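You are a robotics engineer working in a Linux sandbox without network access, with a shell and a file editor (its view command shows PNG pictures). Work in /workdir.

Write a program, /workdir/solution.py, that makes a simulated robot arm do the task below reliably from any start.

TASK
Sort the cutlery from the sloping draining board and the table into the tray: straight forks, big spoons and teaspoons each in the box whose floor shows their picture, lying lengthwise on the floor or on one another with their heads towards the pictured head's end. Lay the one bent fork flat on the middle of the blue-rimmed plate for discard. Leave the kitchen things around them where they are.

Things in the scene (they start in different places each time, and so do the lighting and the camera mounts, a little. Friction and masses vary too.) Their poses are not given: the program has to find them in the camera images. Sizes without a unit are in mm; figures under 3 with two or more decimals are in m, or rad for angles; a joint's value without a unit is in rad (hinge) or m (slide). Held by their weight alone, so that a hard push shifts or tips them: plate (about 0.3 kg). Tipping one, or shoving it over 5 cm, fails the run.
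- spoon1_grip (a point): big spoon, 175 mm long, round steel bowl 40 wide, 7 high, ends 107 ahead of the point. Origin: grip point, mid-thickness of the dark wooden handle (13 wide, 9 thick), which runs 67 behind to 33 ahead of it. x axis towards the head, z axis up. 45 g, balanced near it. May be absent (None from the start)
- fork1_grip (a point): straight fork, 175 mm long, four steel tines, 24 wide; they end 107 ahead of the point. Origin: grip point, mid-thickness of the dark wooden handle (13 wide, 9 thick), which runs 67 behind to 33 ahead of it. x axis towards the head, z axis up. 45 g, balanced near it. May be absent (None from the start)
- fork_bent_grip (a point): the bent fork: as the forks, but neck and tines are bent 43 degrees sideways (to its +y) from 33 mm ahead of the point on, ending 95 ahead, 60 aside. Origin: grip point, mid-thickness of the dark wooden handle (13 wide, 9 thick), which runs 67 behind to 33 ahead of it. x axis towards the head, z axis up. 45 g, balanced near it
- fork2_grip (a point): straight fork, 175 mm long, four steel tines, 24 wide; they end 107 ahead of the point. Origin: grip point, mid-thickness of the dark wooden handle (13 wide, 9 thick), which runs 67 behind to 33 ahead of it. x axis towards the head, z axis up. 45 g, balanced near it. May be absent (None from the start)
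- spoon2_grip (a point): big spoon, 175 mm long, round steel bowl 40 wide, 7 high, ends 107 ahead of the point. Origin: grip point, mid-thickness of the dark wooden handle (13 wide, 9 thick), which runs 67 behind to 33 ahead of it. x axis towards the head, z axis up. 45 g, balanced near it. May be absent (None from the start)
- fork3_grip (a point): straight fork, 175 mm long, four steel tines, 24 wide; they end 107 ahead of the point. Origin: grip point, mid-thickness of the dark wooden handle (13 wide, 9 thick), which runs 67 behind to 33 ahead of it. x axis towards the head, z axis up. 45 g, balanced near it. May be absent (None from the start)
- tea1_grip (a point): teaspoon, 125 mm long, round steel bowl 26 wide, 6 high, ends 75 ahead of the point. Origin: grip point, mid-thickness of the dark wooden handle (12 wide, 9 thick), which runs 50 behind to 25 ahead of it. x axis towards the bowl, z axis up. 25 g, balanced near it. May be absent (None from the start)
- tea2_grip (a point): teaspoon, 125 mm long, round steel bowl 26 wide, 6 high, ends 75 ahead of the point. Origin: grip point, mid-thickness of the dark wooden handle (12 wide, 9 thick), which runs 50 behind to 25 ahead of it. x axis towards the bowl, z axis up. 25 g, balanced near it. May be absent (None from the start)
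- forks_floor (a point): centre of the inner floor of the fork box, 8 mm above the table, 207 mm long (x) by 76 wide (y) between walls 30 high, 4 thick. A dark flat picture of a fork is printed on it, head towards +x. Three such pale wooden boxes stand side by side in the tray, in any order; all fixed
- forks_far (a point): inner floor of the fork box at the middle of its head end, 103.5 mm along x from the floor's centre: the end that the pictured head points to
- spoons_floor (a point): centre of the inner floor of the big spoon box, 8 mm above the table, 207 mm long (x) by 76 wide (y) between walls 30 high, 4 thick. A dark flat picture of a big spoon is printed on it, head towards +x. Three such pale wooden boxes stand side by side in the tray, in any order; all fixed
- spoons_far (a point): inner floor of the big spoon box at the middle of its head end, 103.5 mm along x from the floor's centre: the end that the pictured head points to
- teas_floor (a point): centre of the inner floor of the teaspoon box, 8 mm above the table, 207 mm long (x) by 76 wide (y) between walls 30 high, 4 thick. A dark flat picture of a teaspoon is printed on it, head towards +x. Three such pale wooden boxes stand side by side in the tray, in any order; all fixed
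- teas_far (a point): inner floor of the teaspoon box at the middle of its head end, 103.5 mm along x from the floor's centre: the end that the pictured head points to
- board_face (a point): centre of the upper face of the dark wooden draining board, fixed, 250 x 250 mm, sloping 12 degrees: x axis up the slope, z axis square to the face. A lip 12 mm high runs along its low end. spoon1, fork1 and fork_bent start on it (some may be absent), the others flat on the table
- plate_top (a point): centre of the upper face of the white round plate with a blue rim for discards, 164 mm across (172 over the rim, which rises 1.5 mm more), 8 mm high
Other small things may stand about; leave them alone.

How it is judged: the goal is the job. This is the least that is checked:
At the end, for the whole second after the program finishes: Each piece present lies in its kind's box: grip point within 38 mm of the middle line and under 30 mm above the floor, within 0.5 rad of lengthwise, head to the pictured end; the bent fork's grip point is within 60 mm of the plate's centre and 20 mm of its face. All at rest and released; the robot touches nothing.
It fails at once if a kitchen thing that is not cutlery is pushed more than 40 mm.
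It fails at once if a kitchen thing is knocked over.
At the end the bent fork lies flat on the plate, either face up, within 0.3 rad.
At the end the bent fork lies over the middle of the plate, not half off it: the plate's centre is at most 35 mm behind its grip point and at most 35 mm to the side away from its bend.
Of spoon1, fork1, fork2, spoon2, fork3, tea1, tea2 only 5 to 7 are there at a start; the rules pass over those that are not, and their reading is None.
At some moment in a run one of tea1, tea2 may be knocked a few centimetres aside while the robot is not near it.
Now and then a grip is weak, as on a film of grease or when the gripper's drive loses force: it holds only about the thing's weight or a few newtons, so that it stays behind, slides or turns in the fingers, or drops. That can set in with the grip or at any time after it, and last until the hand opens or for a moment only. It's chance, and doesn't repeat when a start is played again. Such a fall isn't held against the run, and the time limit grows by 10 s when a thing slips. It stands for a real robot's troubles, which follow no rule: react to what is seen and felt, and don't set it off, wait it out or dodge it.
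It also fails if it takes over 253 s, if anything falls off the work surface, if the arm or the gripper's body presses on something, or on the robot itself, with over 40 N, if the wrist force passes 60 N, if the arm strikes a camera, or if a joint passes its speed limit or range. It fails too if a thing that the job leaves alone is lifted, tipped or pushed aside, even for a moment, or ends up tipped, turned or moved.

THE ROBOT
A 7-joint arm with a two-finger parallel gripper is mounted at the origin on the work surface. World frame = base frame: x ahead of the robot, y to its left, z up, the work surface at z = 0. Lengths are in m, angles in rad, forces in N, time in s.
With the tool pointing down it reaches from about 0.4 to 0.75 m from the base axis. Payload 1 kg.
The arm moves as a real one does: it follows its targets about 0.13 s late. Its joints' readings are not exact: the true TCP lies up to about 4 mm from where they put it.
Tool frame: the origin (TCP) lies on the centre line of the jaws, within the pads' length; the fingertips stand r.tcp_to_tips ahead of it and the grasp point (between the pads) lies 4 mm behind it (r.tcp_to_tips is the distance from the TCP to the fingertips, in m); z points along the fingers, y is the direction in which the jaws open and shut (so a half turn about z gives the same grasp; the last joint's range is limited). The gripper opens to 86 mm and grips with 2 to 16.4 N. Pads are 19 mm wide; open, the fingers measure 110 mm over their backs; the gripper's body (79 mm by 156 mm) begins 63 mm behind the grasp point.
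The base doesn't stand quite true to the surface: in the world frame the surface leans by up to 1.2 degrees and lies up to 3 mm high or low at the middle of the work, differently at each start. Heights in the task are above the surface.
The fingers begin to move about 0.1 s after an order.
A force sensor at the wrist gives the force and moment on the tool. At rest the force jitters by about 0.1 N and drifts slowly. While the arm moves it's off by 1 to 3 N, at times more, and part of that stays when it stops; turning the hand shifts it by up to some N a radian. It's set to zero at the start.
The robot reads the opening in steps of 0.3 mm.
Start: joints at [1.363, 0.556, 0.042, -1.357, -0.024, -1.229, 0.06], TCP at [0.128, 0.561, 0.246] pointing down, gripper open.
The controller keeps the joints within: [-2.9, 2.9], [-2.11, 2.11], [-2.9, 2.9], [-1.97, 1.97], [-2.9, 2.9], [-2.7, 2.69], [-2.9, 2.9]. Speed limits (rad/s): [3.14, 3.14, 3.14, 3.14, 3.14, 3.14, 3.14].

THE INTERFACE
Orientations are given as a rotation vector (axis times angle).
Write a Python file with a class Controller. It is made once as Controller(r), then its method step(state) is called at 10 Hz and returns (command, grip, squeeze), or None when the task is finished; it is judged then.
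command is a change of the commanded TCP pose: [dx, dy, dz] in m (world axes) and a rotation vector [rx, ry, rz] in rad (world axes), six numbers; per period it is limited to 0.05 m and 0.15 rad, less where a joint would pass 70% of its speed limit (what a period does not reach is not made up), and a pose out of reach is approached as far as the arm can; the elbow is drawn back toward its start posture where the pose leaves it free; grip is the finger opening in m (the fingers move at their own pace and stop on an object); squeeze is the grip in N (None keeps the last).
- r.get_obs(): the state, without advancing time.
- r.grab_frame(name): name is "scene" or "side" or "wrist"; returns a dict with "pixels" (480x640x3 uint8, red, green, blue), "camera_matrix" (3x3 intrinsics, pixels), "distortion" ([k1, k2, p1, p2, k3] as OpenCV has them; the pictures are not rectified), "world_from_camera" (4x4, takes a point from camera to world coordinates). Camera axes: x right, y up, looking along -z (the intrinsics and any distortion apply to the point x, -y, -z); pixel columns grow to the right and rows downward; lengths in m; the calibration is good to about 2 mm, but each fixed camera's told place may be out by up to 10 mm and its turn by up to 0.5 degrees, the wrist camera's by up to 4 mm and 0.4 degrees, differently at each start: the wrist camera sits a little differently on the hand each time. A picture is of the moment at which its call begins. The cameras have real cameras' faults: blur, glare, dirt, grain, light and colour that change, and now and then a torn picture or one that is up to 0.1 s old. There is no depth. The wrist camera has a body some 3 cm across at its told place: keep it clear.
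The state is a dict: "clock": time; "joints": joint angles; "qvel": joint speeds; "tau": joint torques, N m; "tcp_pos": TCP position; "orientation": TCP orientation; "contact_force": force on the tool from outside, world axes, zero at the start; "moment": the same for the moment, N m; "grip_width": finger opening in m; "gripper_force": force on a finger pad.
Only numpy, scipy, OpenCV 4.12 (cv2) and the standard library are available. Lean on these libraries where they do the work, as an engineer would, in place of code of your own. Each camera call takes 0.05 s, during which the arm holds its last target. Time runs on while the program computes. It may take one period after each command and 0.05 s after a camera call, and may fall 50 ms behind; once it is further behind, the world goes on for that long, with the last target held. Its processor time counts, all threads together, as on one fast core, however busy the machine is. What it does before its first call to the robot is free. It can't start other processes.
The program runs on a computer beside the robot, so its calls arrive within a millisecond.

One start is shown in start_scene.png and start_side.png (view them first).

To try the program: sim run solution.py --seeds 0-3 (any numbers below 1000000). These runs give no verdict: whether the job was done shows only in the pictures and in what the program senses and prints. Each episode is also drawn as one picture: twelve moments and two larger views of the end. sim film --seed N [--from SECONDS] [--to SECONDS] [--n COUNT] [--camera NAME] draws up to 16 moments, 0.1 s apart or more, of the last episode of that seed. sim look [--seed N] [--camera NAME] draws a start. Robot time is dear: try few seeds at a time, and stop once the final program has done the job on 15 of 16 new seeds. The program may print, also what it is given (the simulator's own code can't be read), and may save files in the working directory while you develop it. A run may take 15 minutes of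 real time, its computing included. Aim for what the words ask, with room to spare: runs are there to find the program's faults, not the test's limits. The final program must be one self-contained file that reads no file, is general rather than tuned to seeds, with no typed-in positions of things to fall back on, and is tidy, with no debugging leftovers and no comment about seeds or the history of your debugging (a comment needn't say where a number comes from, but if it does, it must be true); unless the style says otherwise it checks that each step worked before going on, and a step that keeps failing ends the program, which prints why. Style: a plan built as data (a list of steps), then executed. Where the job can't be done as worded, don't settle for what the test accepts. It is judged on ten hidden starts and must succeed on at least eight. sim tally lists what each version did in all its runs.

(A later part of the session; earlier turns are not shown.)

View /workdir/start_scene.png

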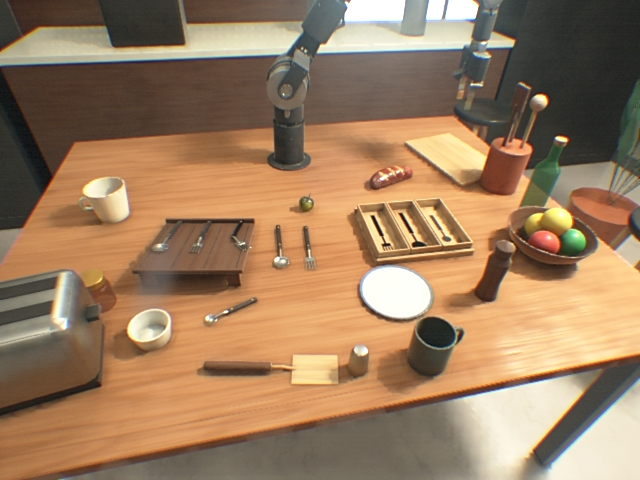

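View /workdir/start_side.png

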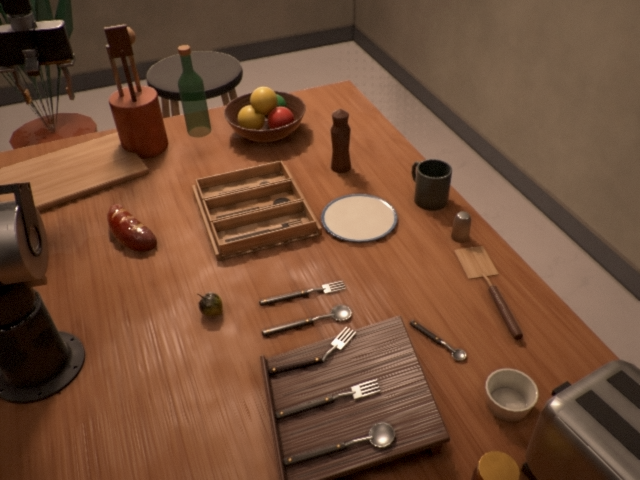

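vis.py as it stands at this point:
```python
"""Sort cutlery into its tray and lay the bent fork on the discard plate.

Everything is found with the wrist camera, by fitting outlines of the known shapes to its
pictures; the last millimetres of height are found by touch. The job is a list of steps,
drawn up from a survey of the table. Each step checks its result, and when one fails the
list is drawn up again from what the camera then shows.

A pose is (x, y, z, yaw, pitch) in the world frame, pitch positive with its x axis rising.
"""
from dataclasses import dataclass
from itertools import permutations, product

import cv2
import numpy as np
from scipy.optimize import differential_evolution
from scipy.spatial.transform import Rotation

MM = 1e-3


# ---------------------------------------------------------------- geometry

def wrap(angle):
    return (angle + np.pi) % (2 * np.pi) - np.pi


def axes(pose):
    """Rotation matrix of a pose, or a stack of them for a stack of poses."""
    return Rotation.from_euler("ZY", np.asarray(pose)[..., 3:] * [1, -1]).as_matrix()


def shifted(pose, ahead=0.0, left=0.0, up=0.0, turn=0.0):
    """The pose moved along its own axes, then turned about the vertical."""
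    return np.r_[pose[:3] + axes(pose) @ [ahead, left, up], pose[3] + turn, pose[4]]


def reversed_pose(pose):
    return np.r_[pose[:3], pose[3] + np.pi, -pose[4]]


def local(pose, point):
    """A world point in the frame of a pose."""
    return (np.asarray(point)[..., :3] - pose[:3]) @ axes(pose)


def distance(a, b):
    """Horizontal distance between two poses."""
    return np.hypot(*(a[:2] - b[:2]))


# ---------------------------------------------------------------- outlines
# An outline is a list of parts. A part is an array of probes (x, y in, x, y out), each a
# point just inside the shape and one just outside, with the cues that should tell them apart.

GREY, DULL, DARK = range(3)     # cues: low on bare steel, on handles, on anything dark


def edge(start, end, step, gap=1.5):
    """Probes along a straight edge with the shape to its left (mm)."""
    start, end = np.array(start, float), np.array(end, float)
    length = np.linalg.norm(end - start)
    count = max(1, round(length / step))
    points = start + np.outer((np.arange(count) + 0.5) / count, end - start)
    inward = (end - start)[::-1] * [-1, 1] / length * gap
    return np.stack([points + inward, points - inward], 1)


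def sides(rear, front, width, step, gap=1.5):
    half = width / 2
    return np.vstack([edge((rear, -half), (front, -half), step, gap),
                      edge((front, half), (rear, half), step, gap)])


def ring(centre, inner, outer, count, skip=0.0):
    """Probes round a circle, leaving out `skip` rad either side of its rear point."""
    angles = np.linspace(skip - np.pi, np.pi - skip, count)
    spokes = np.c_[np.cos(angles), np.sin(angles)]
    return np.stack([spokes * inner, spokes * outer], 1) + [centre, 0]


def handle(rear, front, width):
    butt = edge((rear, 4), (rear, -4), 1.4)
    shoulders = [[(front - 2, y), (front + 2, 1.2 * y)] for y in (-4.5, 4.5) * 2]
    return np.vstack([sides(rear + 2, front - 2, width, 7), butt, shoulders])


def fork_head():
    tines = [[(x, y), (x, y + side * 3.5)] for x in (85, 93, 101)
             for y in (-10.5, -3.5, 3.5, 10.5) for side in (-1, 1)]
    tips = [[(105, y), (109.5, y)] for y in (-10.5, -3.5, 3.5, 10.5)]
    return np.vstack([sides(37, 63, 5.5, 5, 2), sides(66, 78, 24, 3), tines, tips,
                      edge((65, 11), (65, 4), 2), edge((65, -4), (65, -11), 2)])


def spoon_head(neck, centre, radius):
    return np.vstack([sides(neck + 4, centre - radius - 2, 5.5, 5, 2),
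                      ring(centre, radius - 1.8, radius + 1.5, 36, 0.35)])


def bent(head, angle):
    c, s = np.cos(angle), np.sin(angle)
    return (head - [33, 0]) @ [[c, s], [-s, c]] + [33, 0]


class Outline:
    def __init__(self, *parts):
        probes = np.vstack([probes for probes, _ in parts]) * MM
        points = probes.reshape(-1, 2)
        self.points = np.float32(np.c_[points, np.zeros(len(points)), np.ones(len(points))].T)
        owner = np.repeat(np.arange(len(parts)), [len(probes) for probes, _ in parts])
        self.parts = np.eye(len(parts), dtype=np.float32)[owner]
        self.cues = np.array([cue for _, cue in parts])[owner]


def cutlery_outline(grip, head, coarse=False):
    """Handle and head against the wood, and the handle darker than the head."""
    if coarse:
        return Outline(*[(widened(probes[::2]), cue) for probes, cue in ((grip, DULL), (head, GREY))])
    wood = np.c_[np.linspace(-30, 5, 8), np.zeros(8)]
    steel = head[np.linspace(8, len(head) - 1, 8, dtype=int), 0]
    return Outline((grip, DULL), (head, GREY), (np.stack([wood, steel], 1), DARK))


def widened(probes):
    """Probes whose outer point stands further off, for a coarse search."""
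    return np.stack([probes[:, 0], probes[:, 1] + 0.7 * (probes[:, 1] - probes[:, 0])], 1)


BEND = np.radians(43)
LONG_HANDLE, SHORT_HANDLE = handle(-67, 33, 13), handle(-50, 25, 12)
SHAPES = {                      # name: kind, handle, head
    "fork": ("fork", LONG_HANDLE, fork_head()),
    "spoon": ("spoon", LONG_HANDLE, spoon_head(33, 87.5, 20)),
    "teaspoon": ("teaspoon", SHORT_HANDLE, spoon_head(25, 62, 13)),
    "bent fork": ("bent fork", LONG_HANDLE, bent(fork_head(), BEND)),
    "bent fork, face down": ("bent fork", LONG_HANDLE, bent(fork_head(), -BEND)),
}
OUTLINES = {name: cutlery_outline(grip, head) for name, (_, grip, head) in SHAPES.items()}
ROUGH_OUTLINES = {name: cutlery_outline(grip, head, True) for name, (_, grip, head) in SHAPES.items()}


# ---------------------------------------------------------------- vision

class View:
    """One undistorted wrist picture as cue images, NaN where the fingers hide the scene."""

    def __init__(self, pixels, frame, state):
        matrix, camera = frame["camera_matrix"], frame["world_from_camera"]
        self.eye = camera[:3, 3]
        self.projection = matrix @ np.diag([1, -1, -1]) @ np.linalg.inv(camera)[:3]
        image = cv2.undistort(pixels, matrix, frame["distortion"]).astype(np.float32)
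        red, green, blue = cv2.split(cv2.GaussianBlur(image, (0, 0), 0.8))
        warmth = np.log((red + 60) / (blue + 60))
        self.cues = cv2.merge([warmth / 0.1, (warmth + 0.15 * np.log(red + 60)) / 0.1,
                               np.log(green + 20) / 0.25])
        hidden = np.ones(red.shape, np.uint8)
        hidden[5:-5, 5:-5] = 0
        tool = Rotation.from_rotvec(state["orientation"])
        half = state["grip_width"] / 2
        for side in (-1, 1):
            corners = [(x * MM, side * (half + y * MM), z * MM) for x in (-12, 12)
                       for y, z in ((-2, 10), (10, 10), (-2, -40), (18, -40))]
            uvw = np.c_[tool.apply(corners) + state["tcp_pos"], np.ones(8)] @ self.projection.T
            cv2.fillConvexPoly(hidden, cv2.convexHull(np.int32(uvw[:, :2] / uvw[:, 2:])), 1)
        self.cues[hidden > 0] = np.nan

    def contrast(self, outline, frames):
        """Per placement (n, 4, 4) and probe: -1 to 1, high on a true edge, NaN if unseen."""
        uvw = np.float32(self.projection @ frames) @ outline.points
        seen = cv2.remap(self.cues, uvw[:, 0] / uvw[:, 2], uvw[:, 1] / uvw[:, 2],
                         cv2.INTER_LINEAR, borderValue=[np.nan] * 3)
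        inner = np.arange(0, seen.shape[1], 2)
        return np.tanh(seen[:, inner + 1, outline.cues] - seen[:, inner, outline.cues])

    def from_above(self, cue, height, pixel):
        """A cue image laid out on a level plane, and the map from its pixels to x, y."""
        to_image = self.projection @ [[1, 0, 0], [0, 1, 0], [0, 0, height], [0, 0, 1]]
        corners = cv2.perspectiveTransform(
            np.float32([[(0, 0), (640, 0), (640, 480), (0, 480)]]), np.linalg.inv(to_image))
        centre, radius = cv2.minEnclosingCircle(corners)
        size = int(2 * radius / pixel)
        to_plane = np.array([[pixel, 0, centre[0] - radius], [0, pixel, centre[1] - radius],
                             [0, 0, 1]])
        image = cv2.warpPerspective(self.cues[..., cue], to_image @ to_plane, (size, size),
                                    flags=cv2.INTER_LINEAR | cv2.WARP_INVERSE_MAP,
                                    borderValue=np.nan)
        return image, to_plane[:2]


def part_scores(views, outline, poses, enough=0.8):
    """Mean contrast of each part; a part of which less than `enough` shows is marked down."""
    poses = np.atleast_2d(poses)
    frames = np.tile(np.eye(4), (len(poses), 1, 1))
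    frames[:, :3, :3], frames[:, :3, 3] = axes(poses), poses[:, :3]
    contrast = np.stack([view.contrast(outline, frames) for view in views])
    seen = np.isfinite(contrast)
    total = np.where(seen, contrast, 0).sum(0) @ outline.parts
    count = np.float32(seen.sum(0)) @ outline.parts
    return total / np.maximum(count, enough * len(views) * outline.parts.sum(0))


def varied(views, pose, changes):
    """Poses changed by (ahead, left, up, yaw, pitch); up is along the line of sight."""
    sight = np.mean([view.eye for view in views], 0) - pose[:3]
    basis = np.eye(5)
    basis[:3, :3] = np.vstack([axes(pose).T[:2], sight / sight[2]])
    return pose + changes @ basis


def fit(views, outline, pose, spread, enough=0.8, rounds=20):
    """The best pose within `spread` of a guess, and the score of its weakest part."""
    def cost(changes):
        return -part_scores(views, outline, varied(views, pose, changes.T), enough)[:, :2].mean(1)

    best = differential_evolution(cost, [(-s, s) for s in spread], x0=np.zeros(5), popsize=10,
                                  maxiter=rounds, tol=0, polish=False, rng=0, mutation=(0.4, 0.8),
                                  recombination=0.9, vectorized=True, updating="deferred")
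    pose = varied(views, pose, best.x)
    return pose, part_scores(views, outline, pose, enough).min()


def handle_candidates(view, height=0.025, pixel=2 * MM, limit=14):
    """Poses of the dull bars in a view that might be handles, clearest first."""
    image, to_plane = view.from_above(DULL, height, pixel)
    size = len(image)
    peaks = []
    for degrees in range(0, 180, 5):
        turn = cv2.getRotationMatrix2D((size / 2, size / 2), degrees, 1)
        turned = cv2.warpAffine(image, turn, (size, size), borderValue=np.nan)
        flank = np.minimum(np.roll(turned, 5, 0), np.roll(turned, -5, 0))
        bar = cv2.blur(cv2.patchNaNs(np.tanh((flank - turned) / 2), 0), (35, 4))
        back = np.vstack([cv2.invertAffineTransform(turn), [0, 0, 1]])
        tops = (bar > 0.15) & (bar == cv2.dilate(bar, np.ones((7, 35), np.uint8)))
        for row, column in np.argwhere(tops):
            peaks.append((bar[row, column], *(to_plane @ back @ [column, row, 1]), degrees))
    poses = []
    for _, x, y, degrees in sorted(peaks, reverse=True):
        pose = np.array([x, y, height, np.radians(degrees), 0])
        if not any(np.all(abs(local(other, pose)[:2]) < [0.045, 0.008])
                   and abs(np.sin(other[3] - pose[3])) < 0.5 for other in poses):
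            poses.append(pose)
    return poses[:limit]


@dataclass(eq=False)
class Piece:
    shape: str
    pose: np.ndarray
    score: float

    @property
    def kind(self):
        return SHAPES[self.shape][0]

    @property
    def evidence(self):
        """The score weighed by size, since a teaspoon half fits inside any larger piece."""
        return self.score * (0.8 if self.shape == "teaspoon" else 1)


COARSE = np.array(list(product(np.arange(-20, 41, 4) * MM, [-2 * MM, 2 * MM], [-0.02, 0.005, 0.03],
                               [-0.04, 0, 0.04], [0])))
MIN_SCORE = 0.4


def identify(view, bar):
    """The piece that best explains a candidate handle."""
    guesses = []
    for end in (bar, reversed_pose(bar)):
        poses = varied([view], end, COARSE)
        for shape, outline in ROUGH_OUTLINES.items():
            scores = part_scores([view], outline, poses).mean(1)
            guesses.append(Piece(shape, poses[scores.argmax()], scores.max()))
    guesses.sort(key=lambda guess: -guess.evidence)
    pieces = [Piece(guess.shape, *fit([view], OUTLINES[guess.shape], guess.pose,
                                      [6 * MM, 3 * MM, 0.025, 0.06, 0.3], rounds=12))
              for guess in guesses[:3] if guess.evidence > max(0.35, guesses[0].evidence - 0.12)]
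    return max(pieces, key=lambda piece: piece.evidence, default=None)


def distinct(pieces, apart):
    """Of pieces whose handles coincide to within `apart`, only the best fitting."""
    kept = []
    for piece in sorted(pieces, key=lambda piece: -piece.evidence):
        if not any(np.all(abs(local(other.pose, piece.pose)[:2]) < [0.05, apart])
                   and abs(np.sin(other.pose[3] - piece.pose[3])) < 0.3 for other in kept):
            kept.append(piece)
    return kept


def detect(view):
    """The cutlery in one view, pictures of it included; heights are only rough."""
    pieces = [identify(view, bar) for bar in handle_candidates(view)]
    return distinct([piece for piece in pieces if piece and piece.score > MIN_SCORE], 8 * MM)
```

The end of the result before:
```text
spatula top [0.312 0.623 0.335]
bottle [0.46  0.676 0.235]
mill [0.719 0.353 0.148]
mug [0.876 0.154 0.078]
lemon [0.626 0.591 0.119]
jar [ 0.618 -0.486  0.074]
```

```bash
cd /workdir; cat > solution.py <<'E'
"""Sort cutlery into its tray and lay the bent fork on the discard plate.

Everything is found with the wrist camera, by fitting outlines of the known shapes to its
pictures; the last millimetres of height are found by touch. The job is a list of steps,
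drawn up from a survey of the table. Each step checks its result, and when one fails the
list is drawn up again from what the camera then shows.

A pose is (x, y, z, yaw, pitch) in the world frame, pitch positive with its x axis rising.
Lengths are in m, except for outlines, which are drawn in mm.
"""
from collections import Counter, namedtuple
from dataclasses import dataclass
from itertools import permutations, product

import cv2
import numpy as np
from scipy.optimize import differential_evolution
from scipy.spatial.transform import Rotation

MM = 1e-3


# ------------------------------------------------------------------ poses

def wrap(angle):
    return (angle + np.pi) % (2 * np.pi) - np.pi


def axes(pose):
    """Rotation matrix of a pose, or a stack of them for a stack of poses."""
    return Rotation.from_euler("ZY", pose[..., 3:] * [1, -1]).as_matrix()


def shifted(pose, ahead=0.0, left=0.0, up=0.0):
    """The pose moved along its own axes."""
    return np.r_[pose[:3] + axes(pose) @ [ahead, left, up], pose[3:]]


def level(pose, height):
    """The level pose at a given height above the same spot."""
    return np.r_[pose[:2], height, pose[3], 0]


def turned_round(pose):
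    return np.r_[pose[:3], pose[3] + np.pi, -pose[4]]


def local(pose, points):
    """World points in the frame of a pose."""
    return (points[..., :3] - pose[:3]) @ axes(pose)


def world(pose, points):
    """Points (x, y) of a pose's own plane in the world frame."""
    return pose[:3] + np.asarray(points) @ axes(pose)[:, :2].T


def distance(a, b):
    """Horizontal distance between two poses or points."""
    return np.hypot(*(a[:2] - b[:2]))


def azimuth(pose):
    return np.arctan2(pose[1], pose[0])


# ------------------------------------------------------------------ outlines
# A probe is a pair of points, one just inside a shape's edge and one just outside. Each
# cue is an image in which the inside should be lower than the outside.

STEEL, WOOD, SHADE, INK = range(4)      # bare steel, dark handles, darkness, printed pictures


class Outline:
    """A flat shape, given as parts of (probes, cue); the first two are fitted."""

    def __init__(self, *parts):
        points = np.vstack([probes for probes, _ in parts]).reshape(-1, 2) * MM
        self.points = np.float32(np.c_[points, np.zeros(len(points)), np.ones(len(points))].T)
        owner = np.repeat(np.arange(len(parts)), [len(probes) for probes, _ in parts])
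        self.parts = np.eye(len(parts), dtype=np.float32)[owner]
        self.cues = np.array([cue for _, cue in parts])[owner]


def edge(start, end, step, gap=1.5):
    """Probes along a straight edge that has the shape to its left."""
    start, end = np.array(start, float), np.array(end, float)
    length = np.linalg.norm(end - start)
    count = round(length / step)
    points = start + np.outer((np.arange(count) + 0.5) / count, end - start)
    inward = (end - start)[::-1] * [-1, 1] * gap / length
    return np.stack([points + inward, points - inward], 1)


def sides(rear, front, width, step, gap=1.5):
    half = width / 2
    return np.vstack([edge((rear, -half), (front, -half), step, gap),
                      edge((front, half), (rear, half), step, gap)])


def ring(centre, inside, outside, count, skip=0.0):
    """Probes round a circle, leaving out `skip` rad either side of its rear point."""
    angles = np.linspace(skip - np.pi, np.pi - skip, count)
    spokes = np.c_[np.cos(angles), np.sin(angles)]
    return np.stack([spokes * inside, spokes * outside], 1) + [centre, 0]


def handle(rear, front, width):
    shoulders = [[(front - 2, y), (front + 2, 1.2 * y)] for y in (-4.5, -4.5, 4.5, 4.5)]
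    return np.vstack([sides(rear + 2, front - 2, width, 7), edge((rear, 4), (rear, -4), 1.4),
                      shoulders])


def fork_head():
    tines = (-10.5, -3.5, 3.5, 10.5)
    gaps = [[(x, y), (x, y + side)] for y in tines for side in (-3.5, 3.5) for x in (85, 93, 101)]
    tips = [[(105, y), (109.5, y)] for y in tines]
    return np.vstack([sides(37, 63, 5.5, 5, 2), sides(66, 78, 24, 3), gaps, tips,
                      edge((65, 11), (65, 4), 2), edge((65, -4), (65, -11), 2)])


def spoon_head(neck, centre, radius):
    return np.vstack([sides(neck + 4, centre - radius - 2, 5.5, 5, 2),
                      ring(centre, radius - 1.8, radius + 1.5, 36, 0.35)])


def bent(head, degrees):
    turn = Rotation.from_euler("z", degrees, degrees=True).as_matrix()[:2, :2]
    return (head - [33, 0]) @ turn.T + [33, 0]


def loosened(probes):
    """Half the probes, with their outer points further off, for a coarse search."""
    inside, outside = probes[::2, 0], probes[::2, 1]
    return np.stack([inside, outside + 0.7 * (outside - inside)], 1)


class Shape:
    """One way a kind of cutlery looks from above, with its grip point at the origin."""

    def __init__(self, kind, grip, head, printed=False):
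        self.kind = kind
        self.body = np.vstack([grip, head])[:, 0] * MM
        self.rear, self.tip = self.body[:, 0].min(), self.body[:, 0].max()
        parts = [(grip, INK), (head, INK)] if printed else [(grip, WOOD), (head, STEEL)]
        self.rough = Outline(*[(loosened(probes), cue) for probes, cue in parts])
        if not printed:         # unlike a picture or a shadow, its head outshines its handle
            wood = np.c_[np.linspace(-30, 5, 8), np.zeros(8)]
            steel = head[np.linspace(8, len(head) - 1, 8, dtype=int), 0]
            parts.append((np.stack([wood, steel], 1), SHADE))
        self.outline = Outline(*parts)


BENT = "bent fork"
STRAIGHT = [("fork", handle(-67, 33, 13), fork_head()),
            ("spoon", handle(-67, 33, 13), spoon_head(33, 87.5, 20)),
            ("teaspoon", handle(-50, 25, 12), spoon_head(25, 62, 13))]
PICTURES = [Shape(*parts, printed=True) for parts in STRAIGHT]
CUTLERY = [Shape(*parts) for parts in STRAIGHT] + [
    Shape(BENT, handle(-67, 33, 13), bent(fork_head(), degrees)) for degrees in (43, -43)]
PLATE = Outline((ring(0, 83.5, 89, 60), STEEL), (ring(0, 83.5, 78, 60), SHADE))


@dataclass(eq=False)
class Piece:
    shape: Shape
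    pose: np.ndarray
    score: float

    @property
    def kind(self):
        return self.shape.kind

    @property
    def evidence(self):
        """The score weighed by size, since a teaspoon half fits inside any larger piece."""
        return self.score * (0.8 if self.kind == "teaspoon" else 1)

    @property
    def middle(self):
        """Pose at the middle of its length."""
        return shifted(self.pose, (self.shape.rear + self.shape.tip) / 2)

    def overlaps(self, other):
        """Whether two sightings claim much the same patch of the table."""
        mine, theirs = (world(p.pose, p.shape.body)[:, :2] for p in (self, other))
        return np.mean(np.linalg.norm(mine[:, None] - theirs, axis=2).min(1) < 6 * MM) > 0.45


# ------------------------------------------------------------------ vision

SEEN = 0.5                      # least score of a fit that is taken seriously
COARSE = np.array(list(product(np.arange(-44, 41, 4) * MM, [-2 * MM, 2 * MM],
                               [-0.02, 0.005, 0.03], [-0.04, 0, 0.04], [0])))


class View:
    """One undistorted wrist picture as cue images, NaN where the fingers hide the scene."""

    def __init__(self, pixels, frame, state):
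        matrix, camera = frame["camera_matrix"], frame["world_from_camera"]
        self.eye = camera[:3, 3]
        self.projection = matrix @ np.diag([1, -1, -1]) @ np.linalg.inv(camera)[:3]
        image = cv2.undistort(pixels, matrix, frame["distortion"]).astype(np.float32)
        red, green, blue = cv2.split(cv2.GaussianBlur(image, (0, 0), 0.8))
        warmth, light = np.log((red + 60) / (blue + 60)), np.log(green + 20)
        self.cues = cv2.merge([10 * warmth, 10 * warmth + 2 * np.log(red + 60), 4 * light,
                               3 * warmth + 3 * light])
        hidden = np.ones(red.shape, np.uint8)
        hidden[5:-5, 5:-5] = 0
        tool = Rotation.from_rotvec(state["orientation"])
        for side in (-1, 1):
            corners = [(x * MM, side * (state["grip_width"] / 2 + y * MM), z * MM)
                       for x in (-12, 12) for y, z in ((-2, 10), (10, 10), (-2, -40), (18, -40))]
            finger = self.pixels_of(tool.apply(corners) + state["tcp_pos"])
            cv2.fillConvexPoly(hidden, cv2.convexHull(np.int32(finger)), 1)
        self.cues[hidden > 0] = np.nan

    def pixels_of(self, points):
        return cv2.perspectiveTransform(points[None], self.projection)[0]

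    def contrast(self, outline, frames):
        """Per placement (n, 4, 4) and probe: -1 to 1, high on a true edge, NaN if unseen."""
        uvw = np.float32(self.projection @ frames) @ outline.points
        seen = cv2.remap(self.cues, uvw[:, 0] / uvw[:, 2], uvw[:, 1] / uvw[:, 2],
                         cv2.INTER_LINEAR, borderValue=[np.nan] * 4)
        inside = np.arange(0, seen.shape[1], 2)
        return np.tanh(seen[:, inside + 1, outline.cues] - seen[:, inside, outline.cues])

    def from_above(self, cue, height, pixel):
        """A cue image laid out on a level plane, and the map from its pixels to x, y."""
        to_image = self.projection @ [[1, 0, 0], [0, 1, 0], [0, 0, height], [0, 0, 1]]
        rows, columns = self.cues.shape[:2]
        corners = np.float32([[(0, 0), (columns, 0), (columns, rows), (0, rows)]])
        (x, y), radius = cv2.minEnclosingCircle(
            cv2.perspectiveTransform(corners, np.linalg.inv(to_image)))
        to_plane = np.array([[pixel, 0, x - radius], [0, pixel, y - radius], [0, 0, 1]])
        size = int(2 * radius / pixel)
        image = cv2.warpPerspective(self.cues[..., cue], to_image @ to_plane, (size, size),
                                    flags=cv2.INTER_LINEAR | cv2.WARP_INVERSE_MAP,
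                                    borderValue=np.nan)
        return image, to_plane[:2]


def part_scores(views, outline, poses, enough=0.8):
    """Mean contrast of each part; a part of which less than `enough` shows is marked down."""
    poses = np.atleast_2d(poses)
    frames = np.tile(np.eye(4), (len(poses), 1, 1))
    frames[:, :3, :3], frames[:, :3, 3] = axes(poses), poses[:, :3]
    contrast = np.stack([view.contrast(outline, frames) for view in views])
    seen = np.isfinite(contrast)
    total = np.where(seen, contrast, 0).sum(0) @ outline.parts
    count = np.float32(seen.sum(0)) @ outline.parts
    return total / np.maximum(count, enough * len(views) * outline.parts.sum(0))


def varied(view, pose, changes):
    """The pose changed by (ahead, left, up, yaw, pitch), up being along the line of sight."""
    sight = view.eye - pose[:3]
    basis = np.eye(5)
    basis[:3, :3] = np.vstack([axes(pose).T[:2], sight / sight[2]])
    return pose + changes @ basis


def fit(views, outline, pose, spread, rounds=25, enough=0.8):
    """The best pose within `spread` of a guess, and the score of its weakest part."""
    def cost(changes):
        poses = varied(views[0], pose, changes.T * spread)
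        return -part_scores(views, outline, poses, enough)[:, :2].mean(1)

    best = differential_evolution(cost, [(-1, 1)] * 5, x0=np.zeros(5), popsize=12, maxiter=rounds,
                                  tol=0, mutation=(0.4, 0.8), recombination=0.9, polish=False,
                                  rng=0, vectorized=True, updating="deferred")
    pose = varied(views[0], pose, best.x * spread)
    return pose, part_scores(views, outline, pose, enough).min()


def handle_candidates(view, cue, height=0.025, pixel=2 * MM):
    """Poses of the bars in a view that might be handles, clearest first."""
    image, to_plane = view.from_above(cue, height, pixel)
    size = len(image)
    peaks = []
    for degrees in range(0, 180, 5):
        turn = cv2.getRotationMatrix2D((size / 2, size / 2), degrees, 1)
        turned = cv2.warpAffine(image, turn, (size, size), borderValue=np.nan)
        flank = np.minimum(np.roll(turned, 5, 0), np.roll(turned, -5, 0))
        bar = cv2.blur(cv2.patchNaNs(np.tanh((flank - turned) / 2), 0), (35, 5))
        back = to_plane @ np.vstack([cv2.invertAffineTransform(turn), [0, 0, 1]])
        tops = (bar > 0.15) & (bar == cv2.dilate(bar, np.ones((7, 35), np.uint8)))
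        peaks += [(bar[row, column], *(back @ [column, row, 1]), np.radians(degrees))
                  for row, column in np.argwhere(tops)]
    bars = []
    for _, x, y, yaw in sorted(peaks, reverse=True)[:150]:
        along = np.exp(-1j * yaw) * np.array([bar[0] - x + 1j * (bar[1] - y) for bar in bars])
        alike = np.array([abs(np.sin(bar[3] - yaw)) < 0.5 for bar in bars], bool)
        if not np.any(alike & (abs(along.real) < 0.045) & (abs(along.imag) < 0.012)):
            bars.append(np.array([x, y, height, yaw, 0]))
    return bars[:10]


def identify(view, bar, shapes):
    """The piece that best explains a candidate handle, if any does."""
    guesses = []
    for end in (bar, turned_round(bar)):
        poses = varied(view, end, COARSE)
        for shape in shapes:
            scores = part_scores([view], shape.rough, poses).mean(1)
            guesses.append(Piece(shape, poses[scores.argmax()], scores.max()))
    guesses.sort(key=lambda guess: -guess.evidence)
    pieces = [Piece(guess.shape, *fit([view], guess.shape.outline, guess.pose,
                                      [6 * MM, 4 * MM, 0.025, 0.06, 0.3], rounds=14))
              for guess in guesses[:3] if guess.evidence > max(0.36, guesses[0].evidence - 0.12)]
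    return max(pieces, key=lambda piece: piece.evidence, default=None)


def distinct(pieces):
    """Of sightings that overlap, only the best."""
    kept = []
    for piece in sorted(pieces, key=lambda piece: -piece.evidence):
        if not any(piece.overlaps(other) for other in kept):
            kept.append(piece)
    return kept


def detect(view, shapes=CUTLERY, near=None):
    """The pieces in one view, or only those near a pose; their heights are rough."""
    bars = handle_candidates(view, shapes[0].outline.cues[0])
    pieces = [identify(view, bar, shapes) for bar in bars
              if near is None or distance(bar, near) < 0.14]
    return distinct([piece for piece in pieces if piece and piece.score > SEEN - 0.1])


def triangulated(views, piece):
    """A piece seen in the first view, with its height and slope fixed by the others."""
    sweep = np.array([(0, 0, up, 0, pitch) for up in np.arange(-48, 49, 4) * MM
                      for pitch in np.arange(-0.3, 0.31, 0.1)])
    poses = varied(views[0], piece.pose, sweep)
    pose = poses[part_scores(views, piece.shape.rough, poses).mean(1).argmax()]
    for spread in ([8 * MM, 4 * MM, 0.012, 0.06, 0.2], [3 * MM, 2 * MM, 5 * MM, 0.03, 0.08]):
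        pose, score = fit(views, piece.shape.outline, pose, spread, rounds=18)
    return Piece(piece.shape, pose, score)


def find_plate(views):
    """Pose of the plate's face and the score of the fit, from its blue rim."""
    pixel, height = 3 * MM, 9 * MM
    rim = cv2.circle(np.zeros((63, 63), np.float32), (31, 31), round(84 * MM / pixel), 1, 2)
    best = []
    for view in views:
        image, to_plane = view.from_above(STEEL, height, pixel)
        blue = np.float32(image < np.nanmedian(image) * 0.1)
        _, votes, _, spot = cv2.minMaxLoc(cv2.filter2D(blue, -1, rim))
        centre = np.r_[to_plane @ [*spot, 1], height, 0, 0]
        best.append(fit([view], PLATE, centre, [8 * MM, 8 * MM, 0.015, 0, 0], rounds=12)
                    if votes > 20 else (None, 0))
    return max(best, key=lambda found: found[1])


BOX_LENGTH, BOX_WIDTH, BOX_SPACING, WALL_HEIGHT = 0.207, 0.076, 0.086, 0.030


def row_of_three(pictures):
    """The best three pictures of different kinds that lie side by side, or None."""
    def abreast(centre, other, side):
        ahead, left, _ = local(level(centre.middle, 0), other.middle)
        return (abs(ahead) < 0.02 and abs(left - side * BOX_SPACING) < 0.018
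                and abs(np.sin(centre.pose[3] - other.pose[3])) < 0.15)

    rows = [row for row in permutations(pictures, 3) if len({p.kind for p in row}) == 3
            and abreast(row[1], row[0], -1) and abreast(row[1], row[2], 1)]
    return max(rows, key=lambda row: sum(p.score for p in row), default=None)


# ------------------------------------------------------------------ arm

PERIOD = 0.1
POINTING_DOWN = np.diag([1, -1, -1])
WRIST_TURN = 2.7                # usable turn of the hand either way from the arm's own plane
SQUEEZE = 16.0
TOUCH_FORCE, BUMP_FORCE = 4.0, 18.0


class StepFailed(Exception):
    """A step's check did not pass."""


def reachable(pose):
    """The nearest pose within the arm's ring of reach and the wrist's turn."""
    radius, bearing = np.hypot(*pose[:2]), azimuth(pose)
    outer = np.sqrt(0.795 ** 2 - (pose[2] + 0.02) ** 2)
    turn = np.clip(wrap(pose[3] - bearing), -WRIST_TURN, WRIST_TURN)
    return np.r_[pose[:2] * np.clip(radius, 0.39, outer) / radius, pose[2], bearing + turn, pose[4]]


class Arm:
    """Motions and sensing. Its generators yield one command a period.

    The hand's pose is that of the TCP, with x towards the camera and z back up the fingers.
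    """

    def __init__(self, robot):
        self.robot = robot
        self.state = robot.get_obs()
        self.opening = self.state["grip_width"]
        self.holding = False
        self._adopt_measured()
        self.pose = reachable(self.measured)

    @property
    def measured(self):
        x = Rotation.from_rotvec(self.state["orientation"]).apply([1, 0, 0])
        return np.r_[self.state["tcp_pos"], np.arctan2(x[1], x[0]), np.arcsin(x[2])]

    @property
    def force(self):
        return np.array(self.state["contact_force"])

    def _adopt_measured(self):
        self._position = np.array(self.state["tcp_pos"])
        self._rotation = Rotation.from_rotvec(self.state["orientation"])

    def _command(self, pose):
        rotation = Rotation.from_matrix(axes(pose) @ POINTING_DOWN)
        change = np.r_[pose[:3] - self._position, (rotation * self._rotation.inv()).as_rotvec()]
        self.pose, self._position, self._rotation = pose, pose[:3], rotation
        yield change
        if self.holding and self.state["grip_width"] < 6 * MM:
            self.holding = False
            raise StepFailed("it slipped out of the fingers")

    def wait(self, periods):
        for _ in range(periods):
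            yield from self._command(self.pose)

    def move(self, goal, speed=0.55):
        """Move smoothly, swinging round the base, at no more than `speed`."""
        start, goal, force = self.pose, reachable(goal), self.force
        ends = np.array([[np.hypot(*p[:2]), azimuth(p), *p[2:]] for p in (start, goal)])
        length, turn = np.linalg.norm(goal[:3] - start[:3]), np.linalg.norm(goal[3:] - start[3:])
        duration = max(1.5 * length / speed, 1.5 * turn / 1.3, np.sqrt(3 * length / speed) * 0.9)
        for t in np.linspace(0, 1, int(duration / PERIOD) + 2)[1:]:
            radius, bearing, *rest = ends[0] + (ends[1] - ends[0]) * t * t * (3 - 2 * t)
            yield from self._command(np.r_[radius * np.cos(bearing), radius * np.sin(bearing), rest])
            if np.linalg.norm(self.force - force) > BUMP_FORCE:
                yield from self._command(reachable(self.measured))
                raise StepFailed("the hand bumped into something")

    def settle(self):
        """Wait for rest; the next command then makes up any distance not reached."""
        yield from self.wait(2)
        for _ in range(10):
            if np.abs(self.state["qvel"]).max() < 0.03:
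                break
            yield from self.wait(1)
        self._adopt_measured()

    def feel_down(self, expected, beyond):
        """Go down along the fingers until they touch, and ease off.

        Returns how far above `expected` they touched, or None if they went `beyond` it.
        """
        free = self.force
        up = axes(expected)[:, 2]
        gap = local(expected, self.pose)[2]
        while gap > -beyond:
            gap -= np.clip((gap - 4 * MM) / 4, 1.5 * MM, 4 * MM)
            yield from self._command(shifted(expected, up=gap))
            if (self.force - free) @ up > TOUCH_FORCE:
                gap = local(expected, self.measured)[2]
                yield from self._command(shifted(expected, up=gap + 1.2 * MM))
                yield from self.wait(2)
                for _ in range(4):
                    if (self.force - free) @ up > TOUCH_FORCE / 2:
                        yield from self._command(shifted(self.pose, up=0.6 * MM))
                return gap
        return None

    def set_fingers(self, opening):
        """Open or close the fingers and wait until they stand still."""
        self.opening = opening
        yield from self.wait(2)
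        for _ in range(10):
            before = self.state["grip_width"]
            yield from self.wait(1)
            if abs(self.state["grip_width"] - before) < 0.5 * MM:
                break

    def look(self):
        """A view from where the hand rests; the median of three rejects torn pictures."""
        frames = [self.robot.grab_frame("wrist") for _ in range(3)]
        a, b, c = (frame["pixels"] for frame in frames)
        median = np.maximum(np.minimum(a, b), np.minimum(np.maximum(a, b), c))
        return View(median, frames[1], self.robot.get_obs())

    def look_from(self, pose):
        yield from self.move(pose)
        yield from self.settle()
        return self.look()


# ------------------------------------------------------------------ the job

Step = namedtuple("Step", "action piece", defaults=[None])
OPENING = [Step("survey"), Step("measure_tray"), Step("measure_plate")]
PER_PIECE = ["locate", "grasp", "carry", "lay", "inspect"]
CLOSING = [Step("check_table")]

# Hand positions from which the wrist camera covers the part of the table within reach.
SURVEY = ([(0.53, y, 0.33) for y in (0.32, 0.16, 0.0, -0.16, -0.32)]
          + [(0.69, y, 0.26) for y in (-0.2, -0.02, 0.16)])
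LOOK_HEIGHT = 0.195             # of the TCP above a piece, for a close look
CARRY_HEIGHT = 0.085
SHUT, RELEASE = 2 * MM, 23 * MM
HALF_THICKNESS = 4.5 * MM
LANES = {"fork": (-0.012, 0.012, 0), "spoon": (-0.011, 0.011, 0), "teaspoon": (-0.013, 0.013, 0)}
BENT_CENTRE = np.array([0.014, 0.018])      # of the smallest circle round the bent fork
MAX_FAILURES = 5                # in a row, with no piece put away in between
TIME_LIMIT, SURVEY_TIME = 253.0, 25.0


class Controller:
    def __init__(self, r):
        cv2.setNumThreads(1)
        self.arm = Arm(r)
        self.tips = r.tcp_to_tips
        self.views = []             # of the latest survey
        self.boxes = {}             # kind: pose of the centre of its box's floor
        self.plate = None
        self.todo = []              # pieces seen out of place
        self.done = []              # pieces put away
        self.dismissed = []         # sightings that a closer look did not bear out
        self.held = None            # the held piece's grip point in the hand's frame
        self.backwards = False      # whether its head points away from the camera
        self.failures = 0
        self.commands = self.run()

    def step(self, state):
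        self.arm.state = state
        command = next(self.commands, None)
        return None if command is None else (command, self.arm.opening, SQUEEZE)

    def say(self, text):
        print(f"{self.arm.state['clock']:6.1f} s  {text}")

    # ---- the plan and its execution

    def sorting_plan(self):
        """Steps for the pieces out of place, those nearest the tray first."""
        tray = np.mean(list(self.boxes.values()), 0)
        pieces = sorted(self.todo, key=lambda p: (p.score < SEEN + 0.1, distance(p.pose, tray)))
        return [Step(action, piece) for piece in pieces for action in PER_PIECE] + CLOSING

    def recovery_plan(self, step):
        if step in OPENING:
            return [Step("withdraw")] + OPENING
        return [Step("withdraw"), Step("search", step.piece)]

    def run(self):
        """Execute the plan. A step that returns true has changed what is left to do."""
        plan = list(OPENING)
        while plan:
            step = plan.pop(0)
            arguments = [step.piece] if step.piece else []
            try:
                if (yield from getattr(self, step.action)(*arguments)):
                    plan = self.sorting_plan()
            except StepFailed as why:
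                self.failures += 1
                self.say(f"{step.action} {step.piece.kind if step.piece else ''} failed: {why}")
                if self.failures >= MAX_FAILURES:
                    self.say(f"giving up after {self.failures} failures in a row")
                    return
                plan = self.recovery_plan(step)
        self.say(f"finished; put away: {dict(Counter(piece.kind for piece in self.done))}")

    # ---- where things belong

    def in_place(self, piece, check_height=False):
        if piece.kind == BENT:
            centre = world(piece.pose, self.bent_centre(piece))
            fits, floor = distance(centre, self.plate) < 0.022, self.plate[2] + 0.015
        else:
            box = self.boxes[piece.kind]
            body = local(box, world(piece.pose, piece.shape.body))
            fits = (np.all(abs(body[:, :2]) < [BOX_LENGTH / 2 + 2 * MM, BOX_WIDTH / 2 + 3 * MM])
                    and abs(wrap(piece.pose[3] - box[3])) < 0.4)
            floor = box[2] + 0.026
        return fits and not (check_height and piece.pose[2] > floor)

    @staticmethod
    def bent_centre(piece):
        return BENT_CENTRE * [1, np.sign(piece.shape.body[:, 1].mean())]

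    def destination(self, piece, attempt=0):
        """Where a piece's grip point is to rest."""
        if piece.kind == BENT:
            centre = np.r_[self.plate[:3], azimuth(self.plate), 0]
            return shifted(centre, *-self.bent_centre(piece), HALF_THICKNESS)
        lanes = LANES[piece.kind]
        count = sum(other.kind == piece.kind for other in self.done)
        return shifted(self.boxes[piece.kind], -(piece.shape.rear + piece.shape.tip) / 2,
                       lanes[(count + attempt) % len(lanes)], HALF_THICKNESS)

    def note_strays(self, sightings):
        """Add new sightings of pieces out of place to the list; true if there were any."""
        known = self.todo + self.dismissed
        strays = [piece for piece in distinct(sightings)
                  if piece.score > SEEN and not self.in_place(piece)
                  and not any(piece.overlaps(other) and piece.score < other.score + 0.2
                              for other in known)]
        for piece in strays:
            self.say(f"{piece.kind} at {piece.pose.round(3)}, fit {piece.score:.2f}")
        self.todo += strays
        return bool(strays)

    # ---- steps: finding things

    def survey(self):
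        arm = self.arm
        arm.opening = SHUT
        if abs(azimuth(arm.pose)) > 1:      # draw the hand in and up before the long swing
            inward = arm.pose[:2] * 0.48 / np.hypot(*arm.pose[:2])
            yield from arm.move(np.r_[inward, 0.34, arm.pose[3] - 0.4, 0])
        stops = [np.r_[stop, 0.15 * self.failures, 0] for stop in SURVEY]
        if distance(stops[-1], arm.pose) < distance(stops[0], arm.pose):
            stops.reverse()
        self.views = []
        for stop in stops:
            self.views.append((yield from arm.look_from(stop)))

    def close_views(self, pose, height):
        """A view from above a pose, then one from beside it, taken in the opposite order."""
        above = shifted(level(pose, height), 0.012)
        side = np.sign(local(above, self.arm.pose)[1]) or 1
        self.arm.opening = SHUT
        beside = yield from self.arm.look_from(shifted(above, left=0.08 * side))
        return [(yield from self.arm.look_from(above)), beside]

    def measure_tray(self):
        pictures, row = [], None
        for view in self.views:
            pictures = distinct(pictures + detect(view, PICTURES))
            row = row_of_three(pictures)
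            if row:
                break
        else:
            raise StepFailed("no three pictured boxes side by side are in sight")
        centre = shifted(row[1].middle, 0.005)
        if np.cos(centre[3] - azimuth(centre)) < 0:
            centre = turned_round(centre)
        views = yield from self.close_views(centre, 0.27)
        row = row_of_three([triangulated(views, p) for p in detect(views[0], PICTURES)])
        if not row or min(picture.score for picture in row) < SEEN:
            raise StepFailed("the pictures in the tray are unclear from close by")
        floor = np.median([picture.middle[2] for picture in row])
        self.boxes = {picture.kind: level(picture.middle, floor) for picture in row}
        for kind, box in self.boxes.items():
            self.say(f"{kind} box at {box.round(3)}")

    def measure_plate(self):
        self.plate, score = find_plate(self.views)
        if score < SEEN:
            raise StepFailed("the blue-rimmed plate is not in sight")
        self.say(f"plate at {self.plate.round(3)}")
        self.note_strays([piece for view in self.views for piece in detect(view)])
        yield from self.arm.wait(1)
        return True

    def search(self, piece=None):
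        """Look round the hand for a piece that is not where it was meant to be."""
        if piece in self.todo:
            self.todo.remove(piece)
        spot = np.r_[self.arm.pose[:2], 0, 0, 0]
        views = yield from self.close_views(shifted(spot, 0.03), 0.29)
        self.note_strays([found for view in views for found in detect(view)])
        return True

    def check_table(self):
        if self.arm.state["clock"] > TIME_LIMIT - SURVEY_TIME:
            self.say("no time is left for a last look round")
            return False
        yield from self.survey()
        return self.note_strays([piece for view in self.views for piece in detect(view)])

    # ---- steps: moving one piece

    def hand_over(self, piece):
        """The hand's pose along a piece, the way round that suits the wrist at both ends."""
        ends = (piece.pose, self.destination(piece))
        forwards, backwards = (max(abs(wrap(end[3] + turn - azimuth(end))) for end in ends)
                               for turn in (0, np.pi))
        self.backwards = forwards > max(WRIST_TURN, backwards)
        return turned_round(piece.pose) if self.backwards else piece.pose

    def locate(self, piece):
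        """Measure a piece from close by; it may have moved since it was seen."""
        for _ in range(3):
            spot = shifted(self.hand_over(piece), -0.04 * self.backwards)
            views = yield from self.close_views(spot, max(spot[2], 0) + LOOK_HEIGHT)
            self.nearby = detect(views[0], near=piece.pose)
            others = [other for other in self.todo if other is not piece]
            options = [found for found in self.nearby
                       if found.overlaps(piece) or (found.kind == piece.kind and not any(
                           found.overlaps(other) for other in others + self.done))]
            options = [triangulated(views, found) for found in options]
            found = max(options, key=lambda p: p.evidence - 2 * distance(p.pose, piece.pose),
                        default=None)
            if found is None or found.score < SEEN:
                self.say(f"no {piece.kind} there on a closer look")
                self.todo.remove(piece)
                self.dismissed.append(piece)
                return True
            moved = (distance(found.pose, piece.pose) > 0.03
                     or abs(wrap(found.pose[3] - piece.pose[3])) > 0.5)
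            piece.shape, piece.pose, piece.score = found.shape, found.pose, found.score
            if self.in_place(piece, check_height=True):
                self.say(f"{piece.kind} lies in its place")
                self.todo.remove(piece)
                return True
            if not moved:
                self.say(f"{piece.kind} located at {piece.pose.round(3)}, fit {piece.score:.2f}")
                return False
        raise StepFailed("it keeps turning up somewhere else")

    def grasp(self, piece):
        arm = self.arm
        goal = reachable(shifted(self.hand_over(piece), up=self.tips - HALF_THICKNESS))
        arm.opening = 0.036
        yield from arm.move(shifted(goal, up=0.03), speed=0.35)
        yield from arm.settle()
        gap = yield from arm.feel_down(goal, beyond=9 * MM)
        self.say(f"  touch {gap}")
        if gap is not None and gap > 9 * MM:
            raise StepFailed(f"the fingers met something {gap / MM:.0f} mm too high")
        yield from arm.set_fingers(0.0)
        width, force = arm.state["grip_width"], arm.state["gripper_force"]
        self.say(f"  grip {width} {force}")
        if not 8 * MM < width < 16 * MM:
            raise StepFailed(f"the fingers closed to {width / MM:.0f} mm, which is no handle")
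        arm.holding = True
        self.held = local(arm.measured, piece.pose) * [1, 0, 1]

    def hand_for(self, piece, attempt=0):
        """The hand's pose that puts the held piece at its destination."""
        goal = self.destination(piece, attempt)
        return shifted(turned_round(goal) if self.backwards else goal, *-self.held)

    def carry(self, piece):
        arm = self.arm
        height = max(CARRY_HEIGHT, arm.pose[2] + 0.05)
        yield from arm.move(np.r_[arm.pose[:2], height, arm.pose[3:]], speed=0.2)
        yield from arm.move(level(self.hand_for(piece), height), speed=0.4)
        yield from arm.move(shifted(self.hand_for(piece), up=WALL_HEIGHT + 0.015), speed=0.2)
        yield from arm.settle()
        expected = shifted(arm.measured, *self.held)
        expected = turned_round(expected) if self.backwards else expected
        pose, score = fit([arm.look()], piece.shape.outline, expected,
                          [0.025, 7 * MM, 2 * MM, 0.05, 0.3], rounds=30, enough=0.3)
        self.say(f"  held {self.held.round(4)} -> {local(arm.measured, pose).round(4)} {(pose-expected)[3:].round(3)} {score:.2f}")
        if score > SEEN:
            self.held[:2] = local(arm.measured, pose)[:2]

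    def lay(self, piece):
        arm = self.arm
        for attempt in range(3):
            goal = reachable(self.hand_for(piece, attempt))
            yield from arm.move(shifted(goal, up=WALL_HEIGHT + 0.012), speed=0.2)
            gap = yield from arm.feel_down(goal, beyond=0.015)
            self.say(f"  touch {gap}")
            if gap is not None and gap < 0.02:
                break
            yield from arm.move(shifted(goal, up=WALL_HEIGHT + 0.025), speed=0.2)
        else:
            raise StepFailed("the fingers do not reach the floor")
        arm.holding = False
        yield from arm.set_fingers(RELEASE)
        if arm.state["grip_width"] < 0.016:
            raise StepFailed("the fingers did not open")
        piece.pose = self.destination(piece, attempt)
        yield from arm.move(shifted(arm.pose, up=0.05), speed=0.2)

    def inspect(self, piece):
        """Look at a piece just laid; anything seen out of place goes on the list."""
        self.arm.opening = SHUT
        view = yield from self.arm.look_from(shifted(level(piece.pose, 0.23), 0.015))
        sightings = detect(view, near=piece.middle)
        self.say(f"  sees {[(p.kind, round(float(p.score),2), bool(self.in_place(p))) for p in sightings]}")
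        self.todo.remove(piece)
        self.done.append(piece)
        self.failures = 0
        return self.note_strays(sightings)

    def withdraw(self):
        """Let go of whatever is in the hand and rise clear."""
        arm = self.arm
        arm.holding = False
        yield from arm.set_fingers(max(arm.opening, RELEASE))
        yield from arm.move(np.r_[arm.pose[:2], max(arm.pose[2], 0.12), arm.pose[3:]], speed=0.25)
E
cat > devtail.py <<'E'

import pickle,os,zlib,time
np.set_printoptions(suppress=True,linewidth=200)
_C=Controller; _V=View; _FR=[]; _CTX=['']
class View(_V):
    def __init__(s,p,f,st):
        super().__init__(p,f,st); _FR.append(dict(f,pixels=p,st=st,ctx=_CTX[0]))
class Controller(_C):
    def __init__(s,r):
        super().__init__(r); s.log=[]; s.saved=0
        s.tag='%04x'%(zlib.crc32(r.grab_frame('scene')['world_from_camera'].tobytes())&0xffff); print('tag',s.tag)
        s.inject=eval(open('inject.txt').read()) if os.path.exists('inject.txt') else None
    def step(s,st):
        c=super().step(st)
        g=s.commands.gi_frame
        if g is not None and 'step' in g.f_locals: _CTX[0]=g.f_locals['step'].action
        if s.inject and c is not None: c=s.inject(s,st,c)
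        s.log.append(dict(st,ctx=_CTX[0],cmd=s.arm.pose))
        if len(_FR)>s.saved or c is None:
            with open(f'data/r_{s.tag}.stream','ab' if s.saved else 'wb') as o:
                pickle.dump((_FR[s.saved:],s.log),o)
            s.saved=len(_FR); s.log=[]
        return c
E
cat > dev.sh <<'E'
#!/bin/bash
cd /workdir; cat solution.py devtail.py > dev.py; sim run dev.py --seeds $1
E
chmod +x dev.sh; time ./dev.sh 1
```

```text
seed 1: ran (182.35 s, 8.8 s of it while the program computed)
  peaks (forces smoothed over 0.04 s; joint_speed as a share of its limit): {'wrist_N': 14.66, 'joint_speed': 0.42}
  printed:
    tag 3d9f
      16.1 s  spoon box at [0.486 0.2   0.009 0.142 0.   ]
      16.1 s  teaspoon box at [0.475 0.286 0.009 0.137 0.   ]
      16.1 s  fork box at [0.461 0.371 0.009 0.129 0.   ]
      16.1 s  plate at [ 0.69   0.169 -0.006  0.     0.   ]
      16.1 s  fork at [ 0.459 -0.021  0.016  0.037  0.051], fit 0.98
      16.1 s  fork at [0.48  0.044 0.013 0.048 0.091], fit 0.97
      16.1 s  spoon at [ 0.451 -0.099  0.018 -0.     0.058], fit 0.93
      16.1 s  spoon at [ 0.449 -0.235  0.052  0.027  0.21 ], fit 0.84
      16.1 s  bent fork at [ 0.44  -0.311  0.047  6.192  0.208], fit 0.81
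      16.1 s  teaspoon at [ 0.681 -0.053  0.016  5.225  0.094], fit 0.94
      16.1 s  teaspoon at [ 0.683 -0.206  0.008  0.789  0.105], fit 0.92
      16.1 s  teaspoon at [ 0.493 -0.033  0.031 -0.019  0.144], fit 0.65
      16.1 s  teaspoon at [ 0.435 -0.391  0.03   6.255  0.181], fit 0.60
      16.1 s  teaspoon at [ 0.486 -0.079  0.079  0.082  0.299], fit 0.58
      20.6 s  fork located at [0.479 0.044 0.005 0.07  0.028], fit 0.97
      24.4 s    touch -0.00048557267957227137
      24.9 s    grip 0.012784 20.02795757095072
      28.1 s    held [ 0.0016  0.     -0.0031] -> [ 0.0003  0.0012 -0.0045] [-0.001 -0.215] 0.41
      30.9 s    touch -0.0011668220264597993
      33.2 s    sees [('fork', 0.71, True)]
      35.8 s  fork located at [ 0.457 -0.021  0.005  0.042  0.018], fit 0.97
      39.6 s    touch -3.4913888497328183e-05
      40.0 s    grip 0.012784 18.770486949866267
      43.4 s    held [ 0.0019  0.     -0.0034] -> [ 0.013  0.003 -0.002] [-0.049  0.299] 0.50
      46.2 s    touch -0.0015665332944216261
      48.5 s    sees [('fork', 0.8, True)]
      51.2 s  no teaspoon there on a closer look
      53.1 s  spoon located at [ 0.449 -0.098  0.007  0.012  0.008], fit 0.92
      56.9 s    touch -0.001975438808711213
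      57.3 s    grip 0.012784 18.405496503437462
      60.5 s    held [ 0.0017 -0.     -0.0014] -> [ 0.0029  0.0016 -0.0013] [ 0.03  -0.015] 0.68
      63.1 s    touch 0.002788437894030762
      65.5 s    sees []
      72.8 s  teaspoon located at [0.644 0.007 0.002 5.248 0.028], fit 0.85
      76.4 s    touch -0.0007228580142246813
      76.8 s    grip 0.011968 19.300946303881688
      81.0 s    held [ 0.0001  0.     -0.0024] -> [ 0.0001  0.0025 -0.0035] [0.019 0.066] 0.00
      83.8 s    touch -0.0008743820197383151
      86.2 s    sees [('spoon', 0.57, True), ('teaspoon', 0.66, True)]
      89.2 s  spoon located at [ 0.447 -0.233  0.045  0.025  0.186], fit 0.82
      93.2 s    touch -0.003057232897265626
      93.6 s    grip 0.012784 15.93690276145935
      97.0 s    held [ 0.0031 -0.     -0.0007] -> [0.0122 0.0028 0.    ] [-0.043  0.29 ] 0.39
      99.7 s    touch 0.0012471724423603423
     102.2 s    sees [('spoon', 0.63, True), ('teaspoon', 0.67, True), ('spoon', 0.48, True)]
     105.2 s  teaspoon located at [ 0.68  -0.207  0.002  0.809  0.032], fit 0.96
     109.0 s    touch -0.0017300808189262696
     109.4 s    grip 0.011696 19.285865847439254
     113.4 s    held [ 0.     -0.     -0.0016] -> [ 0.0035  0.0017 -0.003 ] [ 0.028 -0.11 ] 0.37
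     116.3 s    touch 0.0001963586609178957
     118.6 s    sees [('fork', 0.79, True), ('spoon', 0.52, True), ('teaspoon', 0.47, True), ('teaspoon', 0.42, True)]
     122.5 s  bent fork located at [ 0.438 -0.311  0.043  6.186  0.208], fit 0.81
     126.5 s    touch -0.00244802240831726
     126.8 s    grip 0.012784 16.45584460555426
     130.8 s    held [ 0.0022  0.     -0.001 ] -> [ 0.0089  0.0003 -0.0016] [0.029 0.242] 0.33
     132.8 s    touch 0.01148972030651682
     135.2 s    sees []
     137.8 s  no teaspoon there on a closer look
     140.4 s  fork located at [ 0.431 -0.386  0.044 -0.021  0.199], fit 0.74
     144.3 s    touch -0.0029306689738089974
     144.8 s    grip 0.012784 16.001893996435683
     149.3 s    held [ 0.0018 -0.     -0.0005] -> [ 0.0054 -0.0066  0.0005] [-0.003 -0.257] 0.00
     151.5 s    touch 0.010440457433635905
     153.8 s    sees [('fork', 0.79, True), ('fork', 0.69, True), ('fork', 0.43, True), ('teaspoon', 0.51, True)]
     164.6 s  teaspoon at [ 0.466  0.23  -0.01   0.079  0.15 ], fit 0.55
     168.7 s  no teaspoon there on a closer look
     179.4 s  finished; put away: {'fork': 3, 'spoon': 2, 'teaspoon': 2, 'bent fork': 1}
seed 1 drawn, picture: /workdir/pics/film_8_1.png
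1 run

real	3m33.496s
user	0m0.026s
sys	0m0.019s
```

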